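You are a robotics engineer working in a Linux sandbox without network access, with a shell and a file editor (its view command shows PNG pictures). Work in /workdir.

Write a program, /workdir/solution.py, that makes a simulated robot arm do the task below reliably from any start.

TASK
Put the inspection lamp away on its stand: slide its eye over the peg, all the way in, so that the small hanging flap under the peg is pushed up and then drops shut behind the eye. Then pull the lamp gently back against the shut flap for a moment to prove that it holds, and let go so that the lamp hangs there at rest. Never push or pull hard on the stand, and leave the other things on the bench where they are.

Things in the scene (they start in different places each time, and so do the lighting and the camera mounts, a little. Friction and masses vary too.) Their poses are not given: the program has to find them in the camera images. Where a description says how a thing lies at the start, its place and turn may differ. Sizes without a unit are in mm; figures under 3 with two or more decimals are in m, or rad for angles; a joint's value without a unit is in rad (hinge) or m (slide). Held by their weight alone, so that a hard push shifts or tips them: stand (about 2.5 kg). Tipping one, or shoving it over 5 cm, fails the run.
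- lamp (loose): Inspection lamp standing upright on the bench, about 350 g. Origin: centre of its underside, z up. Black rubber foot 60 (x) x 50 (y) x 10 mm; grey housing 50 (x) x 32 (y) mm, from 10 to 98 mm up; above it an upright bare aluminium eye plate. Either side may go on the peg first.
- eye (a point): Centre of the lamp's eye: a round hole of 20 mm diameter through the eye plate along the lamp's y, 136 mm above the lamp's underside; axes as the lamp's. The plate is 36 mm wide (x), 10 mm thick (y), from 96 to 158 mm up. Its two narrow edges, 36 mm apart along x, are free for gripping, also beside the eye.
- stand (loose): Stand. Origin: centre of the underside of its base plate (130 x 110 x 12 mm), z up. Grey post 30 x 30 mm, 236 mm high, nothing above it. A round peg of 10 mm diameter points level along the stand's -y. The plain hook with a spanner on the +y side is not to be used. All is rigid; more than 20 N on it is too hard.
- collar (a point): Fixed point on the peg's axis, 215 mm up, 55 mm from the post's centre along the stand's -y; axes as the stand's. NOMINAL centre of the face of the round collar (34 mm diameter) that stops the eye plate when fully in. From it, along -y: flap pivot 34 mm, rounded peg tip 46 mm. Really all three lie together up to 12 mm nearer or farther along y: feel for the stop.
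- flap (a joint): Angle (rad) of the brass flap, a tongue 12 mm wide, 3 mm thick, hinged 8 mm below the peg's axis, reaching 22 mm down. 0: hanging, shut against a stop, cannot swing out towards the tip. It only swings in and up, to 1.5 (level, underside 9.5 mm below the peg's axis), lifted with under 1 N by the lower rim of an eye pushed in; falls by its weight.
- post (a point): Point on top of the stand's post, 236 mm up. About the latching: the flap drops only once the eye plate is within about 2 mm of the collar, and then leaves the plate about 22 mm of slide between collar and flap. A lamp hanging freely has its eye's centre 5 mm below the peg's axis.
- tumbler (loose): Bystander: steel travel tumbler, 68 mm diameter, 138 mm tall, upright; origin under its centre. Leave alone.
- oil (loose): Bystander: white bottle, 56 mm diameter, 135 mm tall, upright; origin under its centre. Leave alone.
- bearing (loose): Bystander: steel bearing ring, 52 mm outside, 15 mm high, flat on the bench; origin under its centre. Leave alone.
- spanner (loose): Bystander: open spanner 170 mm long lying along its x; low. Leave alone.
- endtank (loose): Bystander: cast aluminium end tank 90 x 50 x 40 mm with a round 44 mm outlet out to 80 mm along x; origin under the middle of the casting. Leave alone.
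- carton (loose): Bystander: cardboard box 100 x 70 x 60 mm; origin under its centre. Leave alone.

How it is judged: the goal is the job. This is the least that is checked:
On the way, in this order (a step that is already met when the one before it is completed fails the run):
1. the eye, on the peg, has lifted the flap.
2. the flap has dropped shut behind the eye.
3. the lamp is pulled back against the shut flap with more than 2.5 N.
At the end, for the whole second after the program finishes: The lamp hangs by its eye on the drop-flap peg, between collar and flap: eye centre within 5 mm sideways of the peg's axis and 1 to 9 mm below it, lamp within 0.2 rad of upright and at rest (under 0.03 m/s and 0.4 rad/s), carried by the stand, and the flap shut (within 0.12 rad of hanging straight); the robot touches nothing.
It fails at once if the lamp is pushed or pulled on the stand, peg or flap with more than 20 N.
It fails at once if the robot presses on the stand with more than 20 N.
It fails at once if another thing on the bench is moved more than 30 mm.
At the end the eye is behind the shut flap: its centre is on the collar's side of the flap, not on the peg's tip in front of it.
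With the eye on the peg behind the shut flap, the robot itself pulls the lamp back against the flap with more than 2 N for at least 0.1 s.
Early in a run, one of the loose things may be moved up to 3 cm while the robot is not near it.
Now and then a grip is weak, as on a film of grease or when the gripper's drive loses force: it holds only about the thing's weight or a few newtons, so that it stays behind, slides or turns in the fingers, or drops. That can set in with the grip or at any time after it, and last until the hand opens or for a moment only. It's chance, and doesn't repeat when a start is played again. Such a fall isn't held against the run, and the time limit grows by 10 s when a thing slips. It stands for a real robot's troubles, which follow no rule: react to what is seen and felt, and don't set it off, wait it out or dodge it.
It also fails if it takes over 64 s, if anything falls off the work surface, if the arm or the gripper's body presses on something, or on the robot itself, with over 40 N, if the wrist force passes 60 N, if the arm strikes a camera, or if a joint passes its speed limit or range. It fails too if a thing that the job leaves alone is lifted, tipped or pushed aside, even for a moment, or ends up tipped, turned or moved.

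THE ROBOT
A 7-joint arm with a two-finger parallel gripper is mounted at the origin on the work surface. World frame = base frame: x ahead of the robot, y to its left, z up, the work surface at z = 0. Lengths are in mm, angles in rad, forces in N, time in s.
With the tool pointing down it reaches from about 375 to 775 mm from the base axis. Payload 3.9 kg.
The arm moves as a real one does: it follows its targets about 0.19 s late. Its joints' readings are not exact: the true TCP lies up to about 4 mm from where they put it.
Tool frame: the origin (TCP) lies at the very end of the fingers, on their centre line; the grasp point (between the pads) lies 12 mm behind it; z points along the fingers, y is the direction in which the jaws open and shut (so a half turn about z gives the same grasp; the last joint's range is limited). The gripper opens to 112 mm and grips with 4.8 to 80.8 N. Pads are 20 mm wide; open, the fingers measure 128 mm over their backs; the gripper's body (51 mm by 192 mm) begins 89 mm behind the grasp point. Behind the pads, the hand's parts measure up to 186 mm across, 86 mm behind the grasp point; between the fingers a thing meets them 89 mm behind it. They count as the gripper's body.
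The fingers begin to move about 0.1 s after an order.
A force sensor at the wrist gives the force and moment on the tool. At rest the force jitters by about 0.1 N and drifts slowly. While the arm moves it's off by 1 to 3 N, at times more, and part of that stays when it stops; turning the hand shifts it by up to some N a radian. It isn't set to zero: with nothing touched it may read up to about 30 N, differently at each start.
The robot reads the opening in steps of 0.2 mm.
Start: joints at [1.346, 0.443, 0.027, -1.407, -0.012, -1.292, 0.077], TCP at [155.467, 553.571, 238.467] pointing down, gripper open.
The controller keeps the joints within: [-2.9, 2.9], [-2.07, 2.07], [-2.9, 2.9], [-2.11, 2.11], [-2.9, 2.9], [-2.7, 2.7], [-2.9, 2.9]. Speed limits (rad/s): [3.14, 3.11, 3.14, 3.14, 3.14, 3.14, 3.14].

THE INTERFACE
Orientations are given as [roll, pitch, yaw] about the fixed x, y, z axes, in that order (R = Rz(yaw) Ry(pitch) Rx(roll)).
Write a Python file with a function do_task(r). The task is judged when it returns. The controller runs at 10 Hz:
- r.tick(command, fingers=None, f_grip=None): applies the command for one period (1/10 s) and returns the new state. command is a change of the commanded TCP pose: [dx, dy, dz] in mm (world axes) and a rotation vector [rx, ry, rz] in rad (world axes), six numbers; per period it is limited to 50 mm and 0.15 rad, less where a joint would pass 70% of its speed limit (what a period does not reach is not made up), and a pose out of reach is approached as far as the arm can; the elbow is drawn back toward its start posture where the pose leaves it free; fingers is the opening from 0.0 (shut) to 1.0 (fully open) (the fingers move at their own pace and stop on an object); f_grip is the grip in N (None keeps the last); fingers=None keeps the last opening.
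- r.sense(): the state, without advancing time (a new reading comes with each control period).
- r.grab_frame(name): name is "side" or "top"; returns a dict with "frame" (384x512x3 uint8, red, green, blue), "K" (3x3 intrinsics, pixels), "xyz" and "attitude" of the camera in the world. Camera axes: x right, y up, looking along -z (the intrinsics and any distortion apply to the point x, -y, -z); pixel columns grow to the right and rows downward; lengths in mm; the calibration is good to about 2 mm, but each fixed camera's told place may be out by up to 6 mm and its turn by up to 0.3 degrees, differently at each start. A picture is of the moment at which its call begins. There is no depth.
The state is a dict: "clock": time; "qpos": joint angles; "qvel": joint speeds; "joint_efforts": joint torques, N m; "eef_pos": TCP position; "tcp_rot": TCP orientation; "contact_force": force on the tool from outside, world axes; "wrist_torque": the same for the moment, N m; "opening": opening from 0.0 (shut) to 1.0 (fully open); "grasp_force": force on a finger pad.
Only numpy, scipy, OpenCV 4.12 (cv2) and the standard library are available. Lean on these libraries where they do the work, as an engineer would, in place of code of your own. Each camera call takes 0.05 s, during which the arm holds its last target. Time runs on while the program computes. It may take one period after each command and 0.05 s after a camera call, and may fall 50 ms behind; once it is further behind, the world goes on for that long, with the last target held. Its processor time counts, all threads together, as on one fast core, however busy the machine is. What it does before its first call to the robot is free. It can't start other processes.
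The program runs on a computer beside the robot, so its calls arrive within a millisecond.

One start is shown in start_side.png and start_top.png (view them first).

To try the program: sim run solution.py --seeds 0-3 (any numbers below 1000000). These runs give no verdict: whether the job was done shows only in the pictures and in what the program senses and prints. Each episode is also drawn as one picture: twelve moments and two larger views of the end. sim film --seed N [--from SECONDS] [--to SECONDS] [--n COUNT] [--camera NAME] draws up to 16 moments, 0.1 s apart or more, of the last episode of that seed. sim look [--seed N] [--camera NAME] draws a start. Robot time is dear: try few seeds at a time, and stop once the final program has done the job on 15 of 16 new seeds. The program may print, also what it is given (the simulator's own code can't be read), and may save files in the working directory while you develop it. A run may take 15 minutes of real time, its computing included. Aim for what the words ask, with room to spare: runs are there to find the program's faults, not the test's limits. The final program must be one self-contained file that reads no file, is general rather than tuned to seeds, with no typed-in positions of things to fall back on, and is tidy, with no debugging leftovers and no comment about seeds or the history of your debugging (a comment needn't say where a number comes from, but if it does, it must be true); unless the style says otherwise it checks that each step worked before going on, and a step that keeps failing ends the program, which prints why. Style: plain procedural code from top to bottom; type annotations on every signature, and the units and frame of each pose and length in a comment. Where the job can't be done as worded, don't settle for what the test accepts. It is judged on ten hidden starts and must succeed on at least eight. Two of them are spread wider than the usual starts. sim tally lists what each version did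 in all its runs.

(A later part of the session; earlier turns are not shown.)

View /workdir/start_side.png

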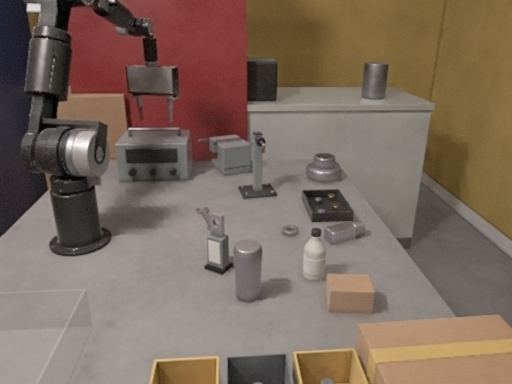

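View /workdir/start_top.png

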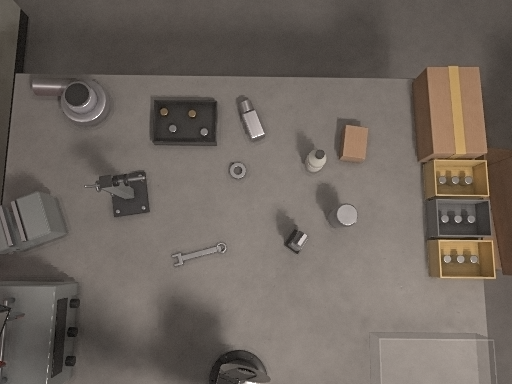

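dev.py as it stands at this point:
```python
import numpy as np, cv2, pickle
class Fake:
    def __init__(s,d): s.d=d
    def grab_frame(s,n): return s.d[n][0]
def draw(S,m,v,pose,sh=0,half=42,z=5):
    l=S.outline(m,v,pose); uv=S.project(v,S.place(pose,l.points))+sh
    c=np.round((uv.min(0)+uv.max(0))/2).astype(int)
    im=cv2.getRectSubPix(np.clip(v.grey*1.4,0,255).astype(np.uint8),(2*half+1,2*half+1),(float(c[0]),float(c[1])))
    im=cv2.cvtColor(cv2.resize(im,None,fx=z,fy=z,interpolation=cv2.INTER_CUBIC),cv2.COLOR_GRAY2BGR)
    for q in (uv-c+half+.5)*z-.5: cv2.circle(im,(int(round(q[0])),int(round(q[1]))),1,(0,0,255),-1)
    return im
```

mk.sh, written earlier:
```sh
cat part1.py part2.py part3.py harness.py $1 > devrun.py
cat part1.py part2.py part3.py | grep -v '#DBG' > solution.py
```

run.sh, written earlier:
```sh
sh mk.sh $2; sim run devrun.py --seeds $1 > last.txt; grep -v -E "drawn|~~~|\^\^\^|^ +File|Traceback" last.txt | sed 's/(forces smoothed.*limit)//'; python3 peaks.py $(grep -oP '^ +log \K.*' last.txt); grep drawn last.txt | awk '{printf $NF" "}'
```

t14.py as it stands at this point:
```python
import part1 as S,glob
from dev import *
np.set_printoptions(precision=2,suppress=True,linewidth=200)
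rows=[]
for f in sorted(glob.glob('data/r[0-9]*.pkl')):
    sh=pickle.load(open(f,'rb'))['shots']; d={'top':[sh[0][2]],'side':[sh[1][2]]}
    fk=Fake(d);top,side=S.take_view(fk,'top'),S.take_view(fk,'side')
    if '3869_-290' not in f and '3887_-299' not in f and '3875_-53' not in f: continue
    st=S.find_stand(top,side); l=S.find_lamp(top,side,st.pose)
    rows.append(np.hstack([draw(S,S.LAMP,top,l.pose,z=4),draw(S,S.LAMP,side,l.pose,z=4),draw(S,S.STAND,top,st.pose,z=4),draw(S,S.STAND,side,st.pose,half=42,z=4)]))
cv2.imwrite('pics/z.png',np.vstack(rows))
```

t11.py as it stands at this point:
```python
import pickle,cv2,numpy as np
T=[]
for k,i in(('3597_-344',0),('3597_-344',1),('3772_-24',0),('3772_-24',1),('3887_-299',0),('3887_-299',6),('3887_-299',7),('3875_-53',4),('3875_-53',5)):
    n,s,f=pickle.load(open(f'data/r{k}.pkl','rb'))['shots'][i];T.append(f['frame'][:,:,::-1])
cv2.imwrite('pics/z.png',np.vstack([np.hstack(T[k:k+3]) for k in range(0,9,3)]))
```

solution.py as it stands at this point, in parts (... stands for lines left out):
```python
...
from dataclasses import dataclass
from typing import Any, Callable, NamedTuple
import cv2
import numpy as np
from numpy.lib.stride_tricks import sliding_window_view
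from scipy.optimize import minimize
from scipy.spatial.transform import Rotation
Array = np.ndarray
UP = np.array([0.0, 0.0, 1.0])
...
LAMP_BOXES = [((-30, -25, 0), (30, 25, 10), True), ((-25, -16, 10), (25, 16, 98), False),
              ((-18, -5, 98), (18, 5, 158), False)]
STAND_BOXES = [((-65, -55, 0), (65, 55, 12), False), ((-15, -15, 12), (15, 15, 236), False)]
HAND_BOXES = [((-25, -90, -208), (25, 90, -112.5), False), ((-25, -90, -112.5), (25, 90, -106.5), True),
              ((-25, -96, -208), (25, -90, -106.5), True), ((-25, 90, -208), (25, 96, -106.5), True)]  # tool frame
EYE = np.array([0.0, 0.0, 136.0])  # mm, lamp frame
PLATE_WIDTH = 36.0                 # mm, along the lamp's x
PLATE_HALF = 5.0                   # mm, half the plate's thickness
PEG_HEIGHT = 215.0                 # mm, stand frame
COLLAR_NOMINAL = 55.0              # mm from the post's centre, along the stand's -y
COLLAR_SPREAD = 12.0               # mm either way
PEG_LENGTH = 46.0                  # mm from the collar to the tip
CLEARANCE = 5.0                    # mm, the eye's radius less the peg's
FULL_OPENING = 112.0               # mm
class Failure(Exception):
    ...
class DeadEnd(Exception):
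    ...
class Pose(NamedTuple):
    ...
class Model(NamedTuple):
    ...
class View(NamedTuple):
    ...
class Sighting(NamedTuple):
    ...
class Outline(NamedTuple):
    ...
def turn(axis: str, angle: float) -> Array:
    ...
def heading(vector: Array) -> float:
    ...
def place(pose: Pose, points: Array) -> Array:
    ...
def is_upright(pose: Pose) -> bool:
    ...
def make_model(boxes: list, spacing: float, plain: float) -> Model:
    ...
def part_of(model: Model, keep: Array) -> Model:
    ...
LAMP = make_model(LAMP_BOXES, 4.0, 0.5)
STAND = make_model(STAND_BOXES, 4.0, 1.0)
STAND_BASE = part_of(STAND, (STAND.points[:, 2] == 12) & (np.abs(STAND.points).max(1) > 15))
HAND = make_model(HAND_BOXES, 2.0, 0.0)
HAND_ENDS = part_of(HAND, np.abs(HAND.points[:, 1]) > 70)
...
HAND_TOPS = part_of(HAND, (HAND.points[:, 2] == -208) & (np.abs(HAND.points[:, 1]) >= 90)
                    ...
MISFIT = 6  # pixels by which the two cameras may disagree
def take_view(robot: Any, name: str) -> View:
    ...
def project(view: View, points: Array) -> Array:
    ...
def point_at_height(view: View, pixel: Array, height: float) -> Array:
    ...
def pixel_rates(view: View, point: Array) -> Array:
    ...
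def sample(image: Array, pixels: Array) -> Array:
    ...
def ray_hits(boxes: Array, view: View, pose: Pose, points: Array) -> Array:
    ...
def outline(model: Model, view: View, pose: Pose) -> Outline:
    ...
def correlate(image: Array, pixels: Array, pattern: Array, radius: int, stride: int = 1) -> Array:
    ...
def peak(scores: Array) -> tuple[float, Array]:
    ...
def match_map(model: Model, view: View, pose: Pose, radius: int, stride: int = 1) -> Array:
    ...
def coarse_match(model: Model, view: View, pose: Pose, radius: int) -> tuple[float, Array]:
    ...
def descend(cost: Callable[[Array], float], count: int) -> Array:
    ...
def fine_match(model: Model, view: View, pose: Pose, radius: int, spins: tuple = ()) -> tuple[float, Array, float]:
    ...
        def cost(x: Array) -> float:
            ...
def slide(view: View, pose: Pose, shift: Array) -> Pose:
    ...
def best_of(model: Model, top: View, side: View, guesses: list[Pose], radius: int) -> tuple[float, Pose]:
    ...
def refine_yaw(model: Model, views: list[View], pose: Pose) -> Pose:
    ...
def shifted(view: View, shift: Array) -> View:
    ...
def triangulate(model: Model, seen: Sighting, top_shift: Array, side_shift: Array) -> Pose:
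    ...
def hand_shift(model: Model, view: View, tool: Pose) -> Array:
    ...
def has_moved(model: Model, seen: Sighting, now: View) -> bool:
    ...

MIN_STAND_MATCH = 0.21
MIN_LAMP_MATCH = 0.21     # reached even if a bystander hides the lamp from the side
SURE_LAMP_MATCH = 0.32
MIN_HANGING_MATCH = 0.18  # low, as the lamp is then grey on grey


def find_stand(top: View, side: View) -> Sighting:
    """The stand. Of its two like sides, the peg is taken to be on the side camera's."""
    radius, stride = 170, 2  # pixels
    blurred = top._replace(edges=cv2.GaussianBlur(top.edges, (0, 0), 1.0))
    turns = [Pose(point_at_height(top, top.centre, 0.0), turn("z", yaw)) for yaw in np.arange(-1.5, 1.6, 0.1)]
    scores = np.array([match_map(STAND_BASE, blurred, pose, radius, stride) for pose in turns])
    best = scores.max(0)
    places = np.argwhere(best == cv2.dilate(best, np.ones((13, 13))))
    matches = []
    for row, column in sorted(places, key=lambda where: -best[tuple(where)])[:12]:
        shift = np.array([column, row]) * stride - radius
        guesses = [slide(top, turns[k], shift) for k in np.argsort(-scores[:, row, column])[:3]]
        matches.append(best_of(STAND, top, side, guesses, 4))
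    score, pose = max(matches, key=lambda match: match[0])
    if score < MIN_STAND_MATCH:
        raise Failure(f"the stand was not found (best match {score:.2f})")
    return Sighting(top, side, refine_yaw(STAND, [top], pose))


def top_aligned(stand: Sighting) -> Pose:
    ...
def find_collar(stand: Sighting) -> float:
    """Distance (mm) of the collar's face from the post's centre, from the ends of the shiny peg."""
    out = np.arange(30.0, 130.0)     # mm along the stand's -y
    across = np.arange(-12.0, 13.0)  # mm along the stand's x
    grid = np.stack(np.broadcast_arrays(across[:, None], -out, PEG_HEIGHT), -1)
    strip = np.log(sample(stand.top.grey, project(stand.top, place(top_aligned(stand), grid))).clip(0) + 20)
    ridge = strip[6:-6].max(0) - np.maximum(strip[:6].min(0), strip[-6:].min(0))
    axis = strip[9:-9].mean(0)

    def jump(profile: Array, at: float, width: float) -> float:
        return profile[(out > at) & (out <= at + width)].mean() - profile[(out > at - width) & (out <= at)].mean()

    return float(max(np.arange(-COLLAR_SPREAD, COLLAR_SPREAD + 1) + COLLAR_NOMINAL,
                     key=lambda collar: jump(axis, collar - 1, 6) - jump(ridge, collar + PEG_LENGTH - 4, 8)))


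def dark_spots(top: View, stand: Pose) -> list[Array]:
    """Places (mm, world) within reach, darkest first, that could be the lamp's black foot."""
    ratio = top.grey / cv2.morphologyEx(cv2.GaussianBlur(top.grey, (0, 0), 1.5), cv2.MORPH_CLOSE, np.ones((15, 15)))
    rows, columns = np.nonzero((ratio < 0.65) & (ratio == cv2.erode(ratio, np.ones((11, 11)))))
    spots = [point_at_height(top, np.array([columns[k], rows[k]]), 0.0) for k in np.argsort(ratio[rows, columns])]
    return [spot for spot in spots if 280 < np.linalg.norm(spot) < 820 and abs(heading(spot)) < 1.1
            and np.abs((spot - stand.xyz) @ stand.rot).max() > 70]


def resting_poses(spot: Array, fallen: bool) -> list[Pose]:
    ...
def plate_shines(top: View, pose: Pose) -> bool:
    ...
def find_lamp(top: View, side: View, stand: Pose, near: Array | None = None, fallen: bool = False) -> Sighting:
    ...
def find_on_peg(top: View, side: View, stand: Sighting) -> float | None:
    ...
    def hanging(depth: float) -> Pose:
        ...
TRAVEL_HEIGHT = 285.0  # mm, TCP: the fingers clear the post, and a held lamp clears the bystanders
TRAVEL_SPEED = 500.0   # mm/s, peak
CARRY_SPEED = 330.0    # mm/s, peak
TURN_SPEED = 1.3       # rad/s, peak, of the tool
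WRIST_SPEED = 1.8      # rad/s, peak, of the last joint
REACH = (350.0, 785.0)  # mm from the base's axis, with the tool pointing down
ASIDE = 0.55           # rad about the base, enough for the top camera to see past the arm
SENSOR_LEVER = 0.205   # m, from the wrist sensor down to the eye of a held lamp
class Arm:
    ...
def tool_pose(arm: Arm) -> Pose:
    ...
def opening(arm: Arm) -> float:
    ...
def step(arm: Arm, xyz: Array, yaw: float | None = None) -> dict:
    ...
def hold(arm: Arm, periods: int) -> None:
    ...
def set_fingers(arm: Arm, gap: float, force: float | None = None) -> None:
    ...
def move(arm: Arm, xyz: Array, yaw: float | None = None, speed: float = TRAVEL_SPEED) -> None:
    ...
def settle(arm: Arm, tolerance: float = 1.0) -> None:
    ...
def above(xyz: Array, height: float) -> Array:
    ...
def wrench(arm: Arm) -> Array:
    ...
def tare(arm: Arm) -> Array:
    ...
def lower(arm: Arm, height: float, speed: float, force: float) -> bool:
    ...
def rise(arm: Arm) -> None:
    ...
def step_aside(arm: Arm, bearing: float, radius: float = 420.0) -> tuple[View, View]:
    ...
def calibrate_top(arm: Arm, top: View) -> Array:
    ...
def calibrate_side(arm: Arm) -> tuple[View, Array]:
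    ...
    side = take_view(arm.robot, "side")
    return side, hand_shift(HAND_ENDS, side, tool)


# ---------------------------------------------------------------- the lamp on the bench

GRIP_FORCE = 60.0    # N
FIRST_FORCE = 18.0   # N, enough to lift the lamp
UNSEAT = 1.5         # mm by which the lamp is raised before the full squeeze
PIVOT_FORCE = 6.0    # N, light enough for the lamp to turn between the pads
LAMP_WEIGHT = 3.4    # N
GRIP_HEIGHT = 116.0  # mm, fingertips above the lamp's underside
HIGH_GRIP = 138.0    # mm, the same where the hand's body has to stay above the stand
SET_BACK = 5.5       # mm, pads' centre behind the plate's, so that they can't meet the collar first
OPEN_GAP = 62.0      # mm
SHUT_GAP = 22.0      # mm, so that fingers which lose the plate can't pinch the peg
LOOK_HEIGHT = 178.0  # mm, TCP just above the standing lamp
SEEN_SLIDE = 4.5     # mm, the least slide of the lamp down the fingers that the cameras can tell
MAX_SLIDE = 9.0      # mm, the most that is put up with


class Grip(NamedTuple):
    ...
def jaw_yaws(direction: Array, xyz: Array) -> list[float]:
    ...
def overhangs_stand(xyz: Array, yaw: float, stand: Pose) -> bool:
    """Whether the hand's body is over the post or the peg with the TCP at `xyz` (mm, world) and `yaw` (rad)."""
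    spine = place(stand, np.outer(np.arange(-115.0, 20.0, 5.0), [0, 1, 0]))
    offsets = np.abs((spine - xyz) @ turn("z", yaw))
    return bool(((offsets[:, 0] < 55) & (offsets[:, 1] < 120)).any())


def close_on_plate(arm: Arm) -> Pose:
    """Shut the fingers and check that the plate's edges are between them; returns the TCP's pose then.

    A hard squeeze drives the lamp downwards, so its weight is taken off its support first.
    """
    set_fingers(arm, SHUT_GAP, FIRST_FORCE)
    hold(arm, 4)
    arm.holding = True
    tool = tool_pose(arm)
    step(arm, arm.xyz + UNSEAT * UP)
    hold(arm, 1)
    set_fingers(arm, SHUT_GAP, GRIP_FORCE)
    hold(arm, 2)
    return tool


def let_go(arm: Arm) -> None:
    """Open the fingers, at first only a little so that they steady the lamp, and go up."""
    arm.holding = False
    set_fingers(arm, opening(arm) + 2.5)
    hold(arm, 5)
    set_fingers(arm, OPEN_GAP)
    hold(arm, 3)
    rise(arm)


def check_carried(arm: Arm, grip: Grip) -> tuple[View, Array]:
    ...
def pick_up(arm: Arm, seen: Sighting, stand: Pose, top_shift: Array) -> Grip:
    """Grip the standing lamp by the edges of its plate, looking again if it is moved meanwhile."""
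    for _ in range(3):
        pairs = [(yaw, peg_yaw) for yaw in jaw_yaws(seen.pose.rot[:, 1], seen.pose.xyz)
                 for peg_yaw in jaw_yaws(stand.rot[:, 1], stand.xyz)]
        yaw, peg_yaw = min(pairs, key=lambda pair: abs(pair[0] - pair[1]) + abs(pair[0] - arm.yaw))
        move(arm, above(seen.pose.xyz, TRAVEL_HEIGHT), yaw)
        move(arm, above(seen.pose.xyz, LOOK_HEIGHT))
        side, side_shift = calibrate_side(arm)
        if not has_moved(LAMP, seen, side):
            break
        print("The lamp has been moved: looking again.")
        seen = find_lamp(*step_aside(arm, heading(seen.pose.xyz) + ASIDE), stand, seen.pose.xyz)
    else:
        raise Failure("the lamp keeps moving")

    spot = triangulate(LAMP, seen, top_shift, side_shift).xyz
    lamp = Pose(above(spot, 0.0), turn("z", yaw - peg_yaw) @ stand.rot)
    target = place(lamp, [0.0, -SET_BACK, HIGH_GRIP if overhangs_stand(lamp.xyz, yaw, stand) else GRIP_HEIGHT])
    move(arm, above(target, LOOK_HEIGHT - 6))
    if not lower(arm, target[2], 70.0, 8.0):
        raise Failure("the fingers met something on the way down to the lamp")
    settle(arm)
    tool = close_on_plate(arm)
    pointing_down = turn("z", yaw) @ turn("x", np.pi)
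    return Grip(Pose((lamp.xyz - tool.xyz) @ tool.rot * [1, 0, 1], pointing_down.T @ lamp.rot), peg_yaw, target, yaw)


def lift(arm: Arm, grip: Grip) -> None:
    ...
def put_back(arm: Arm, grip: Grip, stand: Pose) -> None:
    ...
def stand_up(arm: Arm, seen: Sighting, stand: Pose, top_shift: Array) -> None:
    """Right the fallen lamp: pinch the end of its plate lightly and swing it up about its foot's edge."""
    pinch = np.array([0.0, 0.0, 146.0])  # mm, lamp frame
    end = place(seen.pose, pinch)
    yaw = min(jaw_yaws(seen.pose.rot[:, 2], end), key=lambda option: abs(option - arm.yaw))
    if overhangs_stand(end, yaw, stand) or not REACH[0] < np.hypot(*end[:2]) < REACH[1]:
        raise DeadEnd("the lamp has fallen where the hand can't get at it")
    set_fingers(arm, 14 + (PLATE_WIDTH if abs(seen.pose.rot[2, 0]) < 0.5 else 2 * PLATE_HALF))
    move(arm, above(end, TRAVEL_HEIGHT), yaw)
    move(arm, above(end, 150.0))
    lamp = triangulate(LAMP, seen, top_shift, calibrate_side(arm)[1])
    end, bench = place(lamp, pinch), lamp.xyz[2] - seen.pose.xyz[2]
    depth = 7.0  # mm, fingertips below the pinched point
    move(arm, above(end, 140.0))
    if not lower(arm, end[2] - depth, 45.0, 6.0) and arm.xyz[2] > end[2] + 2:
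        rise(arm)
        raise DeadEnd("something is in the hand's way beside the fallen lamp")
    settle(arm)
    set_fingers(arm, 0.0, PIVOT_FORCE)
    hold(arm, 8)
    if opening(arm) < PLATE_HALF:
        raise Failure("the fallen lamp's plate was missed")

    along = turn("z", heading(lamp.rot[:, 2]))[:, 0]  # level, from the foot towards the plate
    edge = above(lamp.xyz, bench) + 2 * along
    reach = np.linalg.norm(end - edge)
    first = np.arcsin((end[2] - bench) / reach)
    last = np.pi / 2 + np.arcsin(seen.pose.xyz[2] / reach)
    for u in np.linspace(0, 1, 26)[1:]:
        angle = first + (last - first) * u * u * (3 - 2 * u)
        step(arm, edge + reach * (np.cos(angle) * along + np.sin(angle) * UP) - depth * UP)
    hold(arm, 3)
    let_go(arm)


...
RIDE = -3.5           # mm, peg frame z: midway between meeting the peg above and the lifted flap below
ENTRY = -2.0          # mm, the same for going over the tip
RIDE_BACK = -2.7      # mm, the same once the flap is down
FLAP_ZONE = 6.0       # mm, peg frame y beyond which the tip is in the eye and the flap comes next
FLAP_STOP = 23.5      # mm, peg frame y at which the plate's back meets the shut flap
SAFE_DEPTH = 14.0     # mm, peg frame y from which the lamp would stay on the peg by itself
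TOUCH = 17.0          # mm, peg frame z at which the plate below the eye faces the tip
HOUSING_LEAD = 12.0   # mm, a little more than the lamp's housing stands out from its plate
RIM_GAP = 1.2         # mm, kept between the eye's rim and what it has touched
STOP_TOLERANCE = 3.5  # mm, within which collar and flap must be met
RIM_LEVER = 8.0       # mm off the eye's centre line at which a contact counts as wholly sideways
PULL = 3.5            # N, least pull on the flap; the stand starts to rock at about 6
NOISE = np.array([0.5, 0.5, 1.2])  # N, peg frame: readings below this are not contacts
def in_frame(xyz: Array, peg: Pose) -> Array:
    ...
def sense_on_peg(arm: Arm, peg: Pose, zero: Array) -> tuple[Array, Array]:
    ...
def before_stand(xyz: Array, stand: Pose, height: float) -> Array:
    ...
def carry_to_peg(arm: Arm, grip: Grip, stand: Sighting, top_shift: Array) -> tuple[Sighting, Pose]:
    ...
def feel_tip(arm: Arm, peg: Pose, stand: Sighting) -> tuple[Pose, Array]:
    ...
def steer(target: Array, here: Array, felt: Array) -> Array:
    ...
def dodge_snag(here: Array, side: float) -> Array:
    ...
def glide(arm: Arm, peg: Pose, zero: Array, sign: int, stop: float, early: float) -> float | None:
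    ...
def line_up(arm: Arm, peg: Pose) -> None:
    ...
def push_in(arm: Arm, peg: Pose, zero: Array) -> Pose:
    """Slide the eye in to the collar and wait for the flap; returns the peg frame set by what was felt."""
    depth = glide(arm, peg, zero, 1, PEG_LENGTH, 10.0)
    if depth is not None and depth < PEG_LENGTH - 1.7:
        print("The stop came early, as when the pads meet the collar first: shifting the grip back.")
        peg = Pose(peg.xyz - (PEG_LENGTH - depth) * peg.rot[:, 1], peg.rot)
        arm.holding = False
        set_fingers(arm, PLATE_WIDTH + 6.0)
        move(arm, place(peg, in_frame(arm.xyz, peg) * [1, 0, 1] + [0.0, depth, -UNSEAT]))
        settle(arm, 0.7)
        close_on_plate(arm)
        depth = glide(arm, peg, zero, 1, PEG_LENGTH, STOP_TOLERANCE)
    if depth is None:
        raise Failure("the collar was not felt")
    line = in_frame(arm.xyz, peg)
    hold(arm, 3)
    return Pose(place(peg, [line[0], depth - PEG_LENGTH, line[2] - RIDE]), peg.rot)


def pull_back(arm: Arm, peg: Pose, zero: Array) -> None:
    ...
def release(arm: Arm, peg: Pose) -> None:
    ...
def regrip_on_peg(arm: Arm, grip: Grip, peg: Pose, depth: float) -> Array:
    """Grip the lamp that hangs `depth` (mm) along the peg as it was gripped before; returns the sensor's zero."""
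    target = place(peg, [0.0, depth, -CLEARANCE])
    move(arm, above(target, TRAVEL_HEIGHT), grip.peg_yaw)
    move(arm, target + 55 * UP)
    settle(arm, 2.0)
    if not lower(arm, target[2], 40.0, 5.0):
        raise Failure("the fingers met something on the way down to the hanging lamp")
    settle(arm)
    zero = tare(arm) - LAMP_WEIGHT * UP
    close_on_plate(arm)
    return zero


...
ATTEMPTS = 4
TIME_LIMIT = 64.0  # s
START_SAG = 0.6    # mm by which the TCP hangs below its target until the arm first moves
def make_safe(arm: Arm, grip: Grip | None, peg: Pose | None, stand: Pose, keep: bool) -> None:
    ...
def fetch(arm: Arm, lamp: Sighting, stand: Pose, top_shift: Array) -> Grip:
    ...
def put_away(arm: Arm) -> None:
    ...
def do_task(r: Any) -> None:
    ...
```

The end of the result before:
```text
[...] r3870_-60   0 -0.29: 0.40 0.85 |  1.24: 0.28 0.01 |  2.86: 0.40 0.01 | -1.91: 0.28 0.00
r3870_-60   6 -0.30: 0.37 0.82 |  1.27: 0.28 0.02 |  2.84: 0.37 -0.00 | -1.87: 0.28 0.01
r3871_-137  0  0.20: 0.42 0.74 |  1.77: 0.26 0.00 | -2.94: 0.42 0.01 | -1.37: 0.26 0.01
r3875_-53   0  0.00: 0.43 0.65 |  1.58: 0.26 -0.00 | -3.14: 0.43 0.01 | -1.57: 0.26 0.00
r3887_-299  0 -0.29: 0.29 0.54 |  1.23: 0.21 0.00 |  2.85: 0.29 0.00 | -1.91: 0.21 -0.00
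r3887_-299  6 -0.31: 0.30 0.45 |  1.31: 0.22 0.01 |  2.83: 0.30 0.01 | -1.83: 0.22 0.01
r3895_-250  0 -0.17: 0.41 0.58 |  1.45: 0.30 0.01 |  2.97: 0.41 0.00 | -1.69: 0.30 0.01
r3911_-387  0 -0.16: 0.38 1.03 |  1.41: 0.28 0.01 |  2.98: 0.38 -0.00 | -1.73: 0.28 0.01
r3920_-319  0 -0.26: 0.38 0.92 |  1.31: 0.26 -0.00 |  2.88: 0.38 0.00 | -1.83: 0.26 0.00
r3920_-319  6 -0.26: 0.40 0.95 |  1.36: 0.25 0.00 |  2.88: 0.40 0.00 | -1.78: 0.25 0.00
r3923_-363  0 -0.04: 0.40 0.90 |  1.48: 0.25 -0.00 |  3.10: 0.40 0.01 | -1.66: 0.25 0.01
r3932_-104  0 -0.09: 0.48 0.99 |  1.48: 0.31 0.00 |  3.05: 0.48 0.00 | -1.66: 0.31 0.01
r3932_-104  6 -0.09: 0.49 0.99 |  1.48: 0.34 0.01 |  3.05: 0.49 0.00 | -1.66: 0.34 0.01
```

```bash
cd /workdir && export OMP_NUM_THREADS=1 OPENBLAS_NUM_THREADS=1; python3 - <<'E'
def rep(a,b):
    global s
    assert s.count(a)==1,a
    s=s.replace(a,b)
s=open('part1.py').read()
rep('''def find_stand(''','''def peg_profiles(top: View, stand: Pose) -> tuple[Array, Array]:
    """Along the peg's axis, for each mm from the post's centre: how far the picture stands out from
    what is on either side, and how bright it is (both as logarithms)."""
    out = np.arange(130.0)           # mm along the stand's -y
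    across = np.arange(-12.0, 13.0)  # mm along the stand's x
    grid = np.stack(np.broadcast_arrays(across[:, None], -out, PEG_HEIGHT), -1)
    strip = np.log(sample(top.grey, project(top, place(stand, grid))).clip(0) + 20)
    return strip[6:-6].max(0) - np.maximum(strip[:6].min(0), strip[-6:].min(0)), strip[9:-9].mean(0)


def square_up(top: View, side: View, stand: Pose) -> Pose:
    """The stand's pose, or one a quarter turn from it if that fits better, as the base is nearly square."""
    options = []
    for quarter in (0.0, -np.copysign(np.pi / 2, heading(stand.rot[:, 0]))):
        guesses = [Pose(stand.xyz, turn("z", quarter + spin) @ stand.rot) for spin in (-0.1, 0.0, 0.1)]
        score, pose = best_of(STAND, top, side, guesses, 6)
        shine = peg_profiles(top, pose)[0][68:89].mean()  # where there is peg, however far out the collar
        options.append((score + 0.2 * min(shine, 0.3), pose))
    return max(options, key=lambda option: option[0])[1]


def find_stand(''')
rep("refine_yaw(STAND, [top], pose))","refine_yaw(STAND, [top], square_up(top, side, pose)))")
old=s[s.index('    out = np.arange(30.0, 130.0)'):s.index('def dark_spots')]
rep(old,'''    ridge, brightness = peg_profiles(stand.top, top_aligned(stand))

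    def jump(profile: Array, at: float, width: int) -> float:
        after = int(at) + 1
        return profile[after:after + width].mean() - profile[after - width:after].mean()

    return float(max(np.arange(-COLLAR_SPREAD, COLLAR_SPREAD + 1) + COLLAR_NOMINAL,
                     key=lambda collar: jump(brightness, collar - 1, 6) - jump(ridge, collar + PEG_LENGTH - 4, 8)))


''')
open('part1.py','w').write(s)

s=open('part3.py').read()
old=s[s.index('def close_on_plate'):s.index('def let_go')]
rep(old,'''def close_on_plate(arm: Arm) -> None:
    """Come up by DIP, shut the fingers and check that the plate's edges are between them.

    The arm goes on pressing the way it last moved, and that must not be down on the lamp's support.
    """
    step(arm, arm.xyz + DIP * UP)
    settle(arm)
    set_fingers(arm, SHUT_GAP, GRIP_FORCE)
    hold(arm, 4)
    arm.holding = True
    hold(arm, 1)


''')
rep('''FIRST_FORCE = 18.0   # N, enough to lift the lamp
UNSEAT = 1.5         # mm by which the lamp is raised before the full squeeze
''','')
rep('''OPEN_GAP = 62.0 ''','''DIP = 2.5            # mm, by which the fingers first go below the place of a grip
OPEN_GAP = 62.0 ''')
rep('''lower(arm, target[2], 70.0, 8.0)''','''lower(arm, target[2] - DIP, 70.0, 8.0)''')
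rep('''    tool = close_on_plate(arm)
''','''    close_on_plate(arm)
    tool = tool_pose(arm)
''')
rep("PLATE_WIDTH + 6.0","PLATE_WIDTH + 10.0")
rep("[0.0, depth, -UNSEAT]","[0.0, depth, -1.0 - DIP]")
rep('''        settle(arm, 0.7)
        close_on_plate(arm)
''','''        settle(arm)
        close_on_plate(arm)
        step(arm, arm.xyz + UP)
''')
rep("lower(arm, target[2], 40.0, 5.0)","lower(arm, target[2] - DIP, 40.0, 5.0)")
rep('''    close_on_plate(arm)
    return zero''','''    close_on_plate(arm)
    step(arm, place(peg, [0.0, depth, RIDE]))
    return zero''')
open('part3.py','w').write(s)
E
cp solution.py old_solution.py; sh mk.sh; cat > t24.py <<'E'
import solution as S, old_solution as O, glob,time
from dev import *
for f in sorted(glob.glob('data/r[0-9]*.pkl')):
  sh=pickle.load(open(f,'rb'))['shots']
  for i in range(len(sh)-3):
    if not(sh[i][0]=='top' and sh[i+1][0]=='side' and sh[i+1][1]['clock']-sh[i][1]['clock']<.3 and (i==0 or sh[i][1]['opening']<.4)): continue
    fk=Fake({'top':[sh[i][2]],'side':[sh[i+1][2]]})
    top,side=S.take_view(fk,'top'),S.take_view(fk,'side'); a=S.find_stand(top,side);b=O.find_stand(top,side)
    print(f[5:-4].ljust(11),i,'yaw %.3f %.3f'%(S.heading(a.pose.rot[:,0]),S.heading(b.pose.rot[:,0])),S.find_collar(a),O.find_collar(a),O.find_collar(b))
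E
python3 t24.py
```

```text
r3520_-316  0 yaw -0.184 -0.184 49.0 49.0 49.0
r3520_-316  6 yaw -0.178 -0.178 48.0 48.0 48.0
r3562_-352  0 yaw -0.295 -0.295 55.0 55.0 55.0
r3597_-344  0 yaw 0.101 0.101 55.0 55.0 55.0
r3621_-303  0 yaw -0.345 -0.345 48.0 48.0 48.0
r3626_-182  0 yaw -0.321 -0.321 57.0 57.0 57.0
r3627_-373  6 yaw 0.325 0.325 47.0 47.0 47.0
r3651_-103  0 yaw -0.159 -0.159 46.0 46.0 46.0
r3655_-228  0 yaw 0.196 0.196 59.0 59.0 59.0
r3659_-135  0 yaw 0.129 0.126 49.0 49.0 50.0
r3661_-62   0 yaw -0.122 -0.122 65.0 65.0 65.0
r3669_-101  0 yaw -0.010 -0.010 59.0 59.0 59.0
r3669_-101  6 yaw -0.014 -0.014 60.0 60.0 60.0
r3687_-410  0 yaw 0.059 0.059 61.0 61.0 61.0
r3687_-410  6 yaw 0.060 0.060 60.0 60.0 60.0
r3702_-295  0 yaw 0.060 0.060 51.0 51.0 51.0
r3748_-155  0 yaw -0.238 -0.238 52.0 52.0 52.0
r3758_-307  0 yaw 0.250 -1.297 64.0 64.0 55.0
r3758_-307  10 yaw 0.248 -1.318 64.0 64.0 51.0
r3758_-395  0 yaw -0.295 -0.295 67.0 67.0 67.0
r3758_-395  6 yaw -0.286 -0.286 66.0 66.0 66.0
r3772_-24   0 yaw 0.023 0.026 55.0 55.0 55.0
r3779_-187  0 yaw -0.283 -0.283 57.0 57.0 57.0
r3779_-187  6 yaw -0.288 -0.288 57.0 57.0 57.0
r3808_-261  0 yaw -0.125 -0.130 60.0 60.0 59.0
r3821_-318  0 yaw 0.306 0.305 45.0 45.0 45.0
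r3821_-318  6 yaw 0.302 0.302 47.0 47.0 47.0
r3843_-91   0 yaw -0.059 -0.059 58.0 58.0 58.0
r3843_-91   13 yaw -0.084 -0.089 58.0 58.0 59.0
r3860_-277  0 yaw -0.175 -0.175 55.0 55.0 55.0
r3863_-226  0 yaw 0.257 0.264 59.0 59.0 59.0
r3863_-226  13 yaw 0.261 0.261 57.0 57.0 57.0
r3869_-290  0 yaw -0.340 -0.340 45.0 45.0 45.0
r3870_-60   0 yaw -0.285 -0.285 58.0 58.0 58.0
r3870_-60   6 yaw -0.304 -0.304 58.0 58.0 58.0
r3871_-137  0 yaw 0.203 0.203 64.0 64.0 64.0
r3875_-53   0 yaw 0.005 0.005 52.0 52.0 52.0
r3887_-299  0 yaw -0.289 -0.289 44.0 44.0 44.0
r3887_-299  6 yaw -0.308 -0.308 50.0 50.0 50.0
r3895_-250  0 yaw -0.170 -0.170 50.0 50.0 50.0
r3911_-387  0 yaw -0.165 -0.164 48.0 48.0 48.0
r3920_-319  0 yaw -0.263 -0.263 54.0 54.0 54.0
r3920_-319  6 yaw -0.258 -0.258 55.0 55.0 55.0
r3923_-363  0 yaw -0.089 -0.089 65.0 65.0 65.0
r3932_-104  0 yaw -0.090 -0.090 49.0 49.0 49.0
r3932_-104  6 yaw -0.093 -0.093 48.0 48.0 48.0
```

```bash
cd /workdir && sh run.sh 103 | grep -v -E "^ +(hand|found|printed|stands|inhand)"; sh run.sh 101 injC.py | grep -v -E "^ +(hand|found|printed|stands|inhand)"
```

```text
seed 103: ran (38.56 s, 0.51 s of it while the program computed)
  peaks : {'wrist_N': 6.98, 'joint_speed': 0.43}
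      lamp [460.3  32.5   0. ] [461.3  26.1   0. ] yaws 0.04 -1.32
    The stand has been moved: looking again.
      stand [592.2 275.7   0. ] [592.  267.7  -1.2] 0.25 64.0
      tip [ 0.3  0.4 16.1]
      collar [-1.1 45.8 -3.5] [-0.8 45.7 -3.4] [ 1.3 -4.3 -1.9]
      flap [ 1.  23.7 -3.9] [0.2 4.  1.5]
    The flap holds a pull of 4.0 N, 22.3 mm back from the collar.
      onpeg 0.40 [-0.8 35.5  0. ]
      depth 35.4
    The lamp hangs behind the shut flap.
    END t=37.3
    log 3758_-307
1 run
3758_-307 set_fingers@0.4 calibrate_top@0.5 fetch@3.8 lift@9.6 carry_to_peg@11.4 feel_tip@17.9[0.5 1.1 0.9] line_up@20.9 push_in@21.7[1.3 4.3 1.9] pull_back@27.9[1.5 4.3 2.6] release@30.8[1.9 4.2 3.9] step_aside@34.2 hold@35.9
/workdir/pics/film_73_103.png 
seed 101: ran (50.28 s, 0.33 s of it while the program computed)
  peaks : {'wrist_N': 5.91, 'joint_speed': 0.44}
    The lamp has been moved: looking again.
      lamp [ 482.3 -171.8    0. ] [ 484.2 -170.2    0. ] yaws 1.81 1.63
      stand [610.9 257.1   0. ] [ 6.142e+02  2.579e+02 -4.000e-01] 0.06 51.0
      tip [ 0.1  3.  17. ]
      collar [-3.4 46.  -3.5] [-3.3 45.9 -3.5] [-0.3 -3.1  0. ]
    Attempt 1 failed at 28.6 s: injected.
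      onpeg 0.38 [ 0.6 33.8  0. ]
      depth 30.9
      collar [-0.  45.2 -3.5] [ 0.2 44.6 -3.2] [-0.7 -5.6  2.4]
      flap [ 0.  23.4 -2. ] [-0.   4.3  0. ]
    The flap holds a pull of 4.3 N, 22.6 mm back from the collar.
      onpeg 0.39 [ 1.3 35.8  0. ]
      depth 34.4
    The lamp hangs behind the shut flap.
    END t=49.0
    log 3702_-295
1 run
3702_-295 set_fingers@0.5 calibrate_top@0.6 fetch@3.8 lift@12.3 carry_to_peg@14.1 feel_tip@16.1[0.6 1.  1.9] line_up@20.0 push_in@20.8[2.3 4.5 1. ] pull_back@27.3[0.8 3.1 0.6] make_safe@28.7 step_aside@30.3 regrip_on_peg@32.0[1.6 0.5 4.3] push_in@38.2[0.7 5.6 2.2] pull_back@40.2[0.9 5.8 2.4] release@43.0[0.6 4.5 3.8] step_aside@45.9 hold@47.6
/workdir/pics/film_74_101.png
```

```bash
cd /workdir && sh mk.sh; awk 'length>120{print FNR": "length}' solution.py; md5sum solution.py; sim run solution.py --seeds 200-203 | sed 's/(forces smoothed.*limit)//' | grep -v printed
```

```text
348e6b04abc6a6bf3cb2c59f172cd80c  solution.py
seed 200: ran (39.43 s, 0.88 s of it while the program computed)
  peaks : {'wrist_N': 7.6, 'joint_speed': 0.33}
    The lamp has been moved: looking again.
    The flap holds a pull of 5.3 N, 22.2 mm back from the collar.
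    The lamp hangs behind the shut flap.
seed 201: ran (37.24 s, 0.99 s of it while the program computed)
  peaks : {'wrist_N': 7.63, 'joint_speed': 0.33}
    The lamp has been moved: looking again.
    The flap holds a pull of 6.2 N, 22.3 mm back from the collar.
    The lamp hangs behind the shut flap.
seed 202: ran (38.73 s, 1.18 s of it while the program computed)
  peaks : {'wrist_N': 6.44, 'joint_speed': 0.35}
    The stand has been moved: looking again.
    The flap holds a pull of 6.0 N, 22.9 mm back from the collar.
    The lamp hangs behind the shut flap.
seed 203: ran (40.65 s, 0.9 s of it while the program computed)
  peaks : {'wrist_N': 8.95, 'joint_speed': 0.42}
    The lamp has been moved: looking again.
    The flap holds a pull of 6.4 N, 22.9 mm back from the collar.
    The lamp hangs behind the shut flap.
seed 200 drawn, picture: /workdir/pics/film_78_200.png
seed 201 drawn, picture: /workdir/pics/film_78_201.png
seed 202 drawn, picture: /workdir/pics/film_78_202.png
seed 203 drawn, picture: /workdir/pics/film_78_203.png
4 run
```

View /workdir/pics/film_78_203.png

```bash
cd /workdir && sim run solution.py --seeds 204-207 | sed 's/(forces smoothed.*limit)//' | grep -v printed
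```

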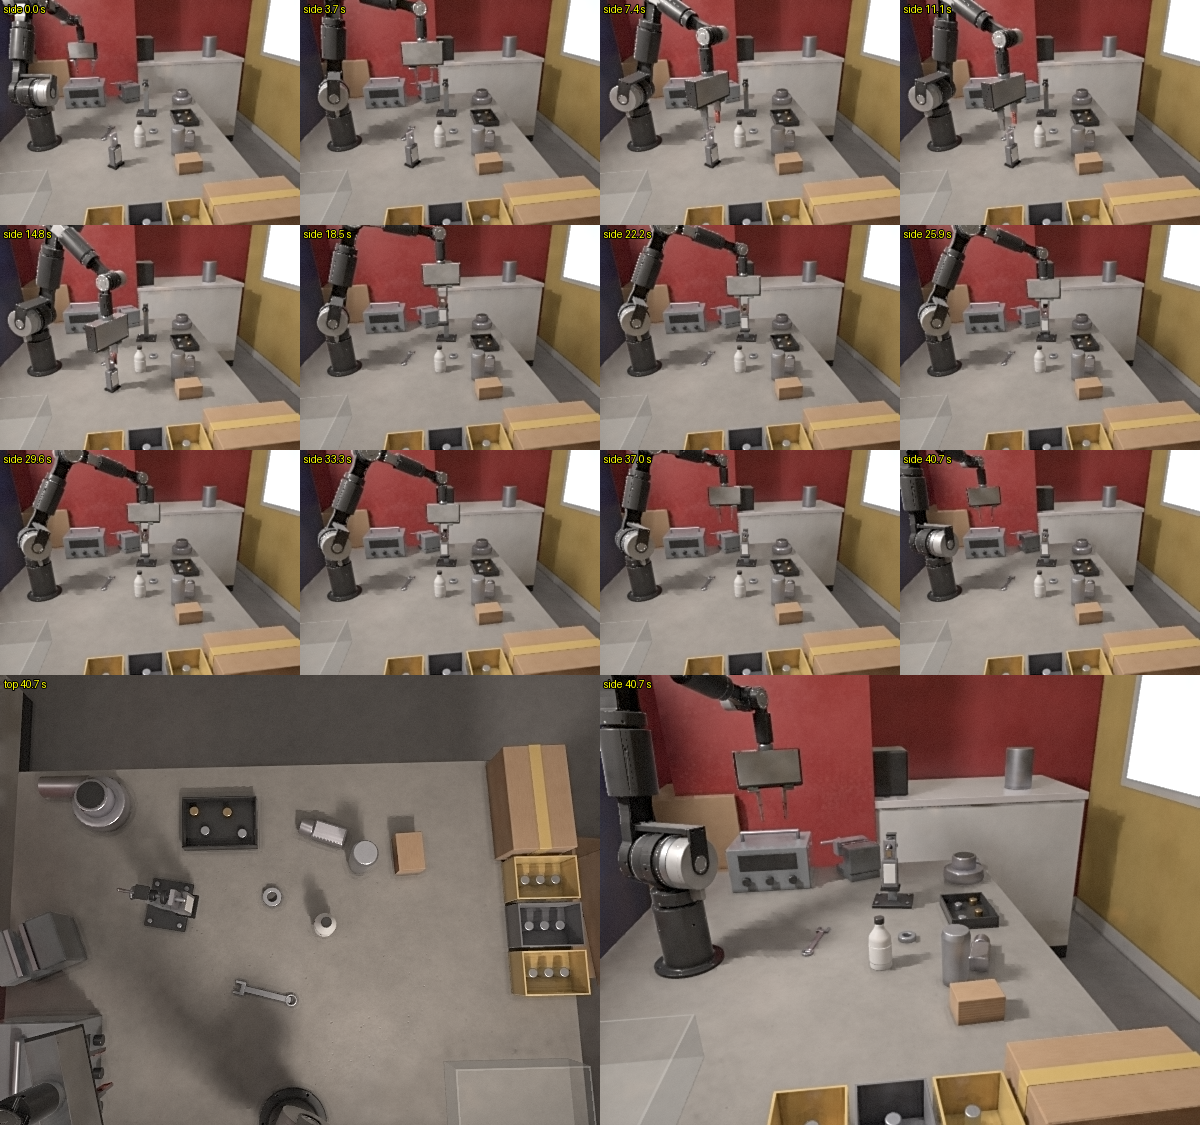

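```text
seed 204: ran (41.08 s, 0.83 s of it while the program computed)
  peaks : {'wrist_N': 7.48, 'joint_speed': 0.37}
    The lamp has been moved: looking again.
    The flap holds a pull of 5.4 N, 22.7 mm back from the collar.
    The lamp hangs behind the shut flap.
seed 205: ran (38.52 s, 0.97 s of it while the program computed)
  peaks : {'wrist_N': 8.32, 'joint_speed': 0.35}
    The stand has been moved: looking again.
    The flap holds a pull of 4.7 N, 22.1 mm back from the collar.
    The lamp hangs behind the shut flap.
seed 206: ran (40.92 s, 1.02 s of it while the program computed)
  peaks : {'wrist_N': 7.9, 'joint_speed': 0.32}
    The lamp has been moved: looking again.
    The stand has been moved: looking again.
    The flap holds a pull of 5.4 N, 22.1 mm back from the collar.
    The lamp hangs behind the shut flap.
seed 207: ran (35.98 s, 0.73 s of it while the program computed)
  peaks : {'wrist_N': 8.28, 'joint_speed': 0.32}
    The lamp has been moved: looking again.
    The flap holds a pull of 3.8 N, 22.6 mm back from the collar.
    The lamp hangs behind the shut flap.
seed 204 drawn, picture: /workdir/pics/film_82_204.png
seed 205 drawn, picture: /workdir/pics/film_82_205.png
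seed 206 drawn, picture: /workdir/pics/film_82_206.png
seed 207 drawn, picture: /workdir/pics/film_82_207.png
4 run
```

```bash
cd /workdir && sim run solution.py --seeds 208-211 | sed 's/(forces smoothed.*limit)//' | grep -v printed
```

```text
seed 208: ran (37.73 s, 0.98 s of it while the program computed)
  peaks : {'wrist_N': 5.96, 'joint_speed': 0.39}
    The stand has been moved: looking again.
    The flap holds a pull of 5.5 N, 22.5 mm back from the collar.
    The lamp hangs behind the shut flap.
seed 209: ran (37.83 s, 0.68 s of it while the program computed)
  peaks : {'wrist_N': 8.9, 'joint_speed': 0.37}
    The lamp has been moved: looking again.
    The flap holds a pull of 6.4 N, 22.3 mm back from the collar.
    The lamp hangs behind the shut flap.
seed 210: ran (40.32 s, 0.47 s of it while the program computed)
  peaks : {'wrist_N': 7.13, 'joint_speed': 0.33}
    The lamp has been moved: looking again.
    The flap holds a pull of 4.5 N, 21.6 mm back from the collar.
    The lamp hangs behind the shut flap.
seed 211: ran (39.03 s, 1.08 s of it while the program computed)
  peaks : {'wrist_N': 5.96, 'joint_speed': 0.36}
    The stand has been moved: looking again.
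    The flap holds a pull of 5.8 N, 22.8 mm back from the collar.
    The lamp hangs behind the shut flap.
seed 208 drawn, picture: /workdir/pics/film_86_208.png
seed 209 drawn, picture: /workdir/pics/film_86_209.png
seed 210 drawn, picture: /workdir/pics/film_86_210.png
seed 211 drawn, picture: /workdir/pics/film_86_211.png
4 run
```

```bash
cd /workdir && sim run solution.py --seeds 212-215 | sed 's/(forces smoothed.*limit)//' | grep -v printed; md5sum solution.py; sim tally | tail -12
```

```text
seed 212: ran (41.13 s, 0.88 s of it while the program computed)
  peaks : {'wrist_N': 6.17, 'joint_speed': 0.52}
    The stand has been moved: looking again.
    The flap holds a pull of 3.7 N, 21.6 mm back from the collar.
    The lamp hangs behind the shut flap.
seed 213: ran (40.43 s, 0.97 s of it while the program computed)
  peaks : {'wrist_N': 7.85, 'joint_speed': 0.47}
    The stand has been moved: looking again.
    The flap holds a pull of 6.0 N, 22.7 mm back from the collar.
    The lamp hangs behind the shut flap.
seed 214: ran (39.85 s, 0.6 s of it while the program computed)
  peaks : {'wrist_N': 9.25, 'joint_speed': 0.35}
    The lamp has been moved: looking again.
    The flap holds a pull of 5.9 N, 22.8 mm back from the collar.
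    The lamp hangs behind the shut flap.
seed 215: ran (39.24 s, 0.39 s of it while the program computed)
  peaks : {'wrist_N': 8.12, 'joint_speed': 0.4}
    The lamp has been moved: looking again.
    The flap holds a pull of 6.3 N, 22.8 mm back from the collar.
    The lamp hangs behind the shut flap.
seed 212 drawn, picture: /workdir/pics/film_90_212.png
seed 213 drawn, picture: /workdir/pics/film_90_213.png
seed 214 drawn, picture: /workdir/pics/film_90_214.png
seed 215 drawn, picture: /workdir/pics/film_90_215.png
4 run
348e6b04abc6a6bf3cb2c59f172cd80c  solution.py
version 11, devrun.py: 3 runs, on seeds 22,24,26; peak wrist force 19 N, highest fall 0 mm, largest shift of a thing to be left alone 0 mm
version 12, devrun.py: 4 runs, on seeds 19,25-26,29; peak wrist force 16 N, highest fall 0 mm, largest shift of a thing to be left alone 0 mm
version 13, devrun.py: 4 runs, on seeds 19,28-30; peak wrist force 16 N, highest fall 0 mm, largest shift of a thing to be left alone 0 mm
version 14, devrun.py: 4 runs, on seeds 31-34; peak wrist force 22 N, highest fall 0 mm, largest shift of a thing to be left alone 0 mm
version 15, devrun.py: 1 runs, on seeds 34; peak wrist force 10 N, highest fall 0 mm, largest shift of a thing to be left alone 0 mm
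version 16, devrun.py: 1 runs, on seeds 35; peak wrist force 7 N, highest fall 0 mm, largest shift of a thing to be left alone 0 mm
version 17, devrun.py: 1 runs, on seeds 36; peak wrist force 10 N, highest fall 144 mm, largest shift of a thing to be left alone 0 mm
version 18, solution.py: 4 runs, on seeds 100-103; peak wrist force 27 N, highest fall 0 mm, largest shift of a thing to be left alone 0 mm
version 19, devrun.py: 2 runs, on seeds 101,103; peak wrist force 27 N, highest fall 0 mm, largest shift of a thing to be left alone 0 mm
version 20, devrun.py: 1 runs, on seeds 103; peak wrist force 7 N, highest fall 0 mm, largest shift of a thing to be left alone 0 mm
version 21, devrun.py: 1 runs, on seeds 101; peak wrist force 6 N, highest fall 0 mm, largest shift of a thing to be left alone 0 mm
version 22, solution.py as it stands: 16 runs, on seeds 200-215; peak wrist force 9 N, highest fall 0 mm, largest shift of a thing to be left alone 0 mm
```

```bash
cd /workdir && python3 - <<'E'
import cv2,glob,numpy as np
T=[]
for s in range(200,216):
    im=cv2.imread(glob.glob(f'pics/film_*_{s}.png')[0]); c=im[790:980,800:1000].copy()
    c=cv2.resize(c,None,fx=1.6,fy=1.6); cv2.putText(c,str(s),(4,18),0,.6,(0,255,255),2); T.append(c)
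cv2.imwrite('pics/z.png',np.vstack([np.hstack(T[i:i+4]) for i in range(0,16,4)]))
E
sim tally | head -12; grep -n -i -E "seed|dbg|open\(|pickle" solution.py
```

View /workdir/pics/z.png

```text
versions 1-10: 48 runs
version 11, devrun.py: 3 runs, on seeds 22,24,26; peak wrist force 19 N, highest fall 0 mm, largest shift of a thing to be left alone 0 mm
version 12, devrun.py: 4 runs, on seeds 19,25-26,29; peak wrist force 16 N, highest fall 0 mm, largest shift of a thing to be left alone 0 mm
version 13, devrun.py: 4 runs, on seeds 19,28-30; peak wrist force 16 N, highest fall 0 mm, largest shift of a thing to be left alone 0 mm
version 14, devrun.py: 4 runs, on seeds 31-34; peak wrist force 22 N, highest fall 0 mm, largest shift of a thing to be left alone 0 mm
version 15, devrun.py: 1 runs, on seeds 34; peak wrist force 10 N, highest fall 0 mm, largest shift of a thing to be left alone 0 mm
version 16, devrun.py: 1 runs, on seeds 35; peak wrist force 7 N, highest fall 0 mm, largest shift of a thing to be left alone 0 mm
version 17, devrun.py: 1 runs, on seeds 36; peak wrist force 10 N, highest fall 144 mm, largest shift of a thing to be left alone 0 mm
version 18, solution.py: 4 runs, on seeds 100-103; peak wrist force 27 N, highest fall 0 mm, largest shift of a thing to be left alone 0 mm
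version 19, devrun.py: 2 runs, on seeds 101,103; peak wrist force 27 N, highest fall 0 mm, largest shift of a thing to be left alone 0 mm
version 20, devrun.py: 1 runs, on seeds 103; peak wrist force 7 N, highest fall 0 mm, largest shift of a thing to be left alone 0 mm
version 21, devrun.py: 1 runs, on seeds 101; peak wrist force 6 N, highest fall 0 mm, largest shift of a thing to be left alone 0 mm
```

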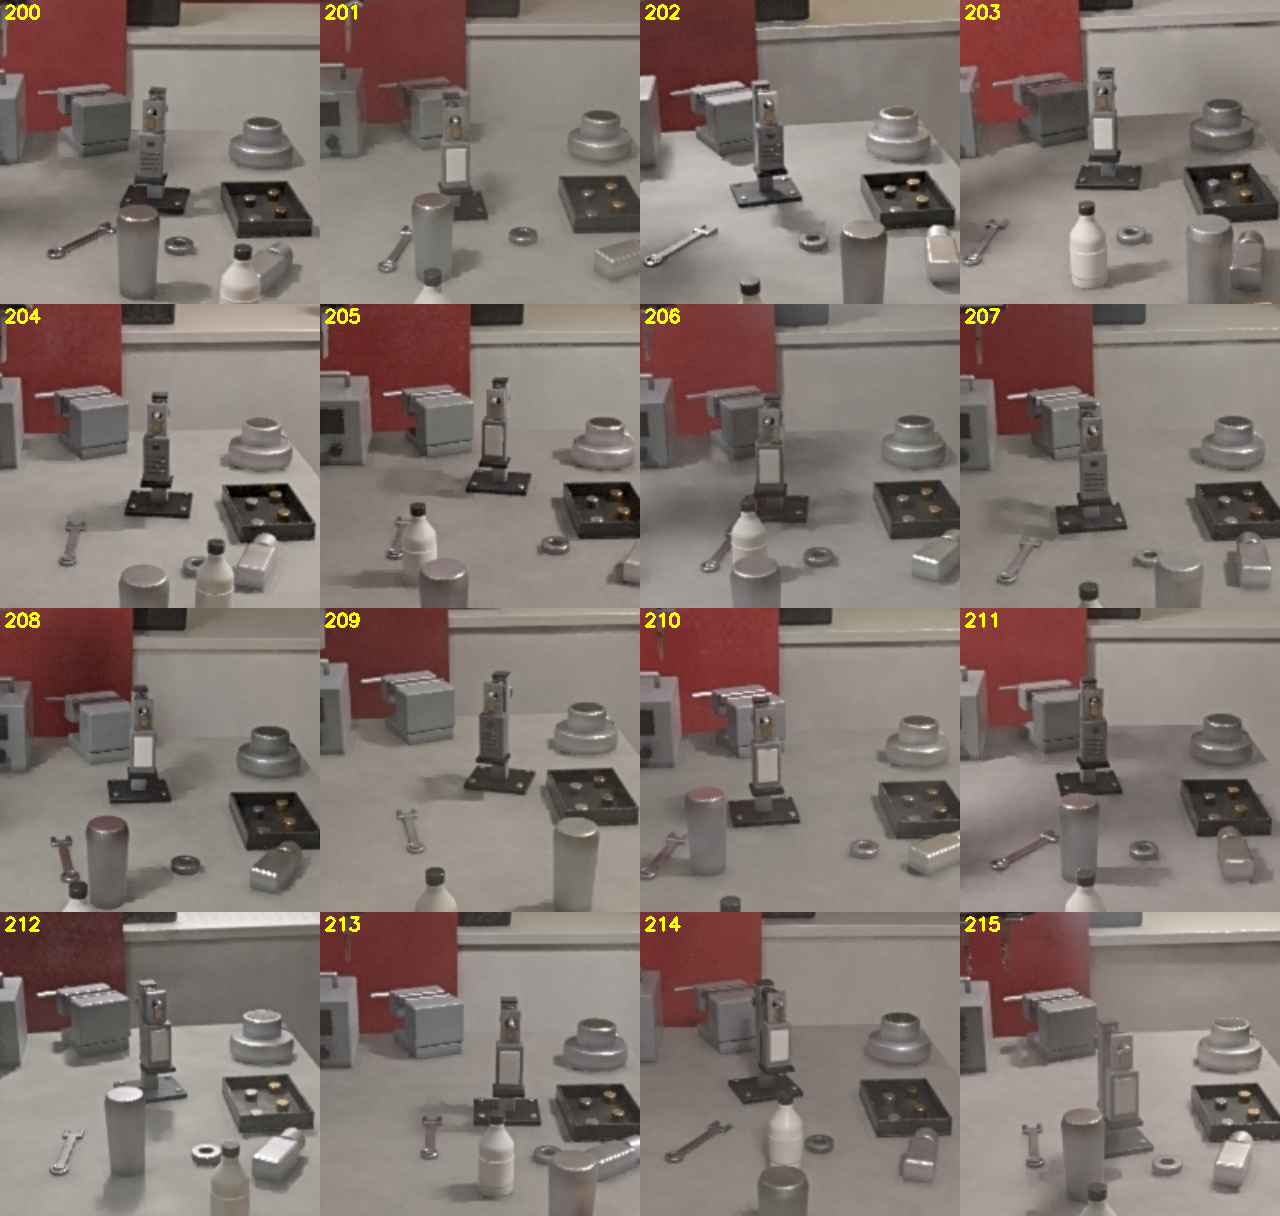

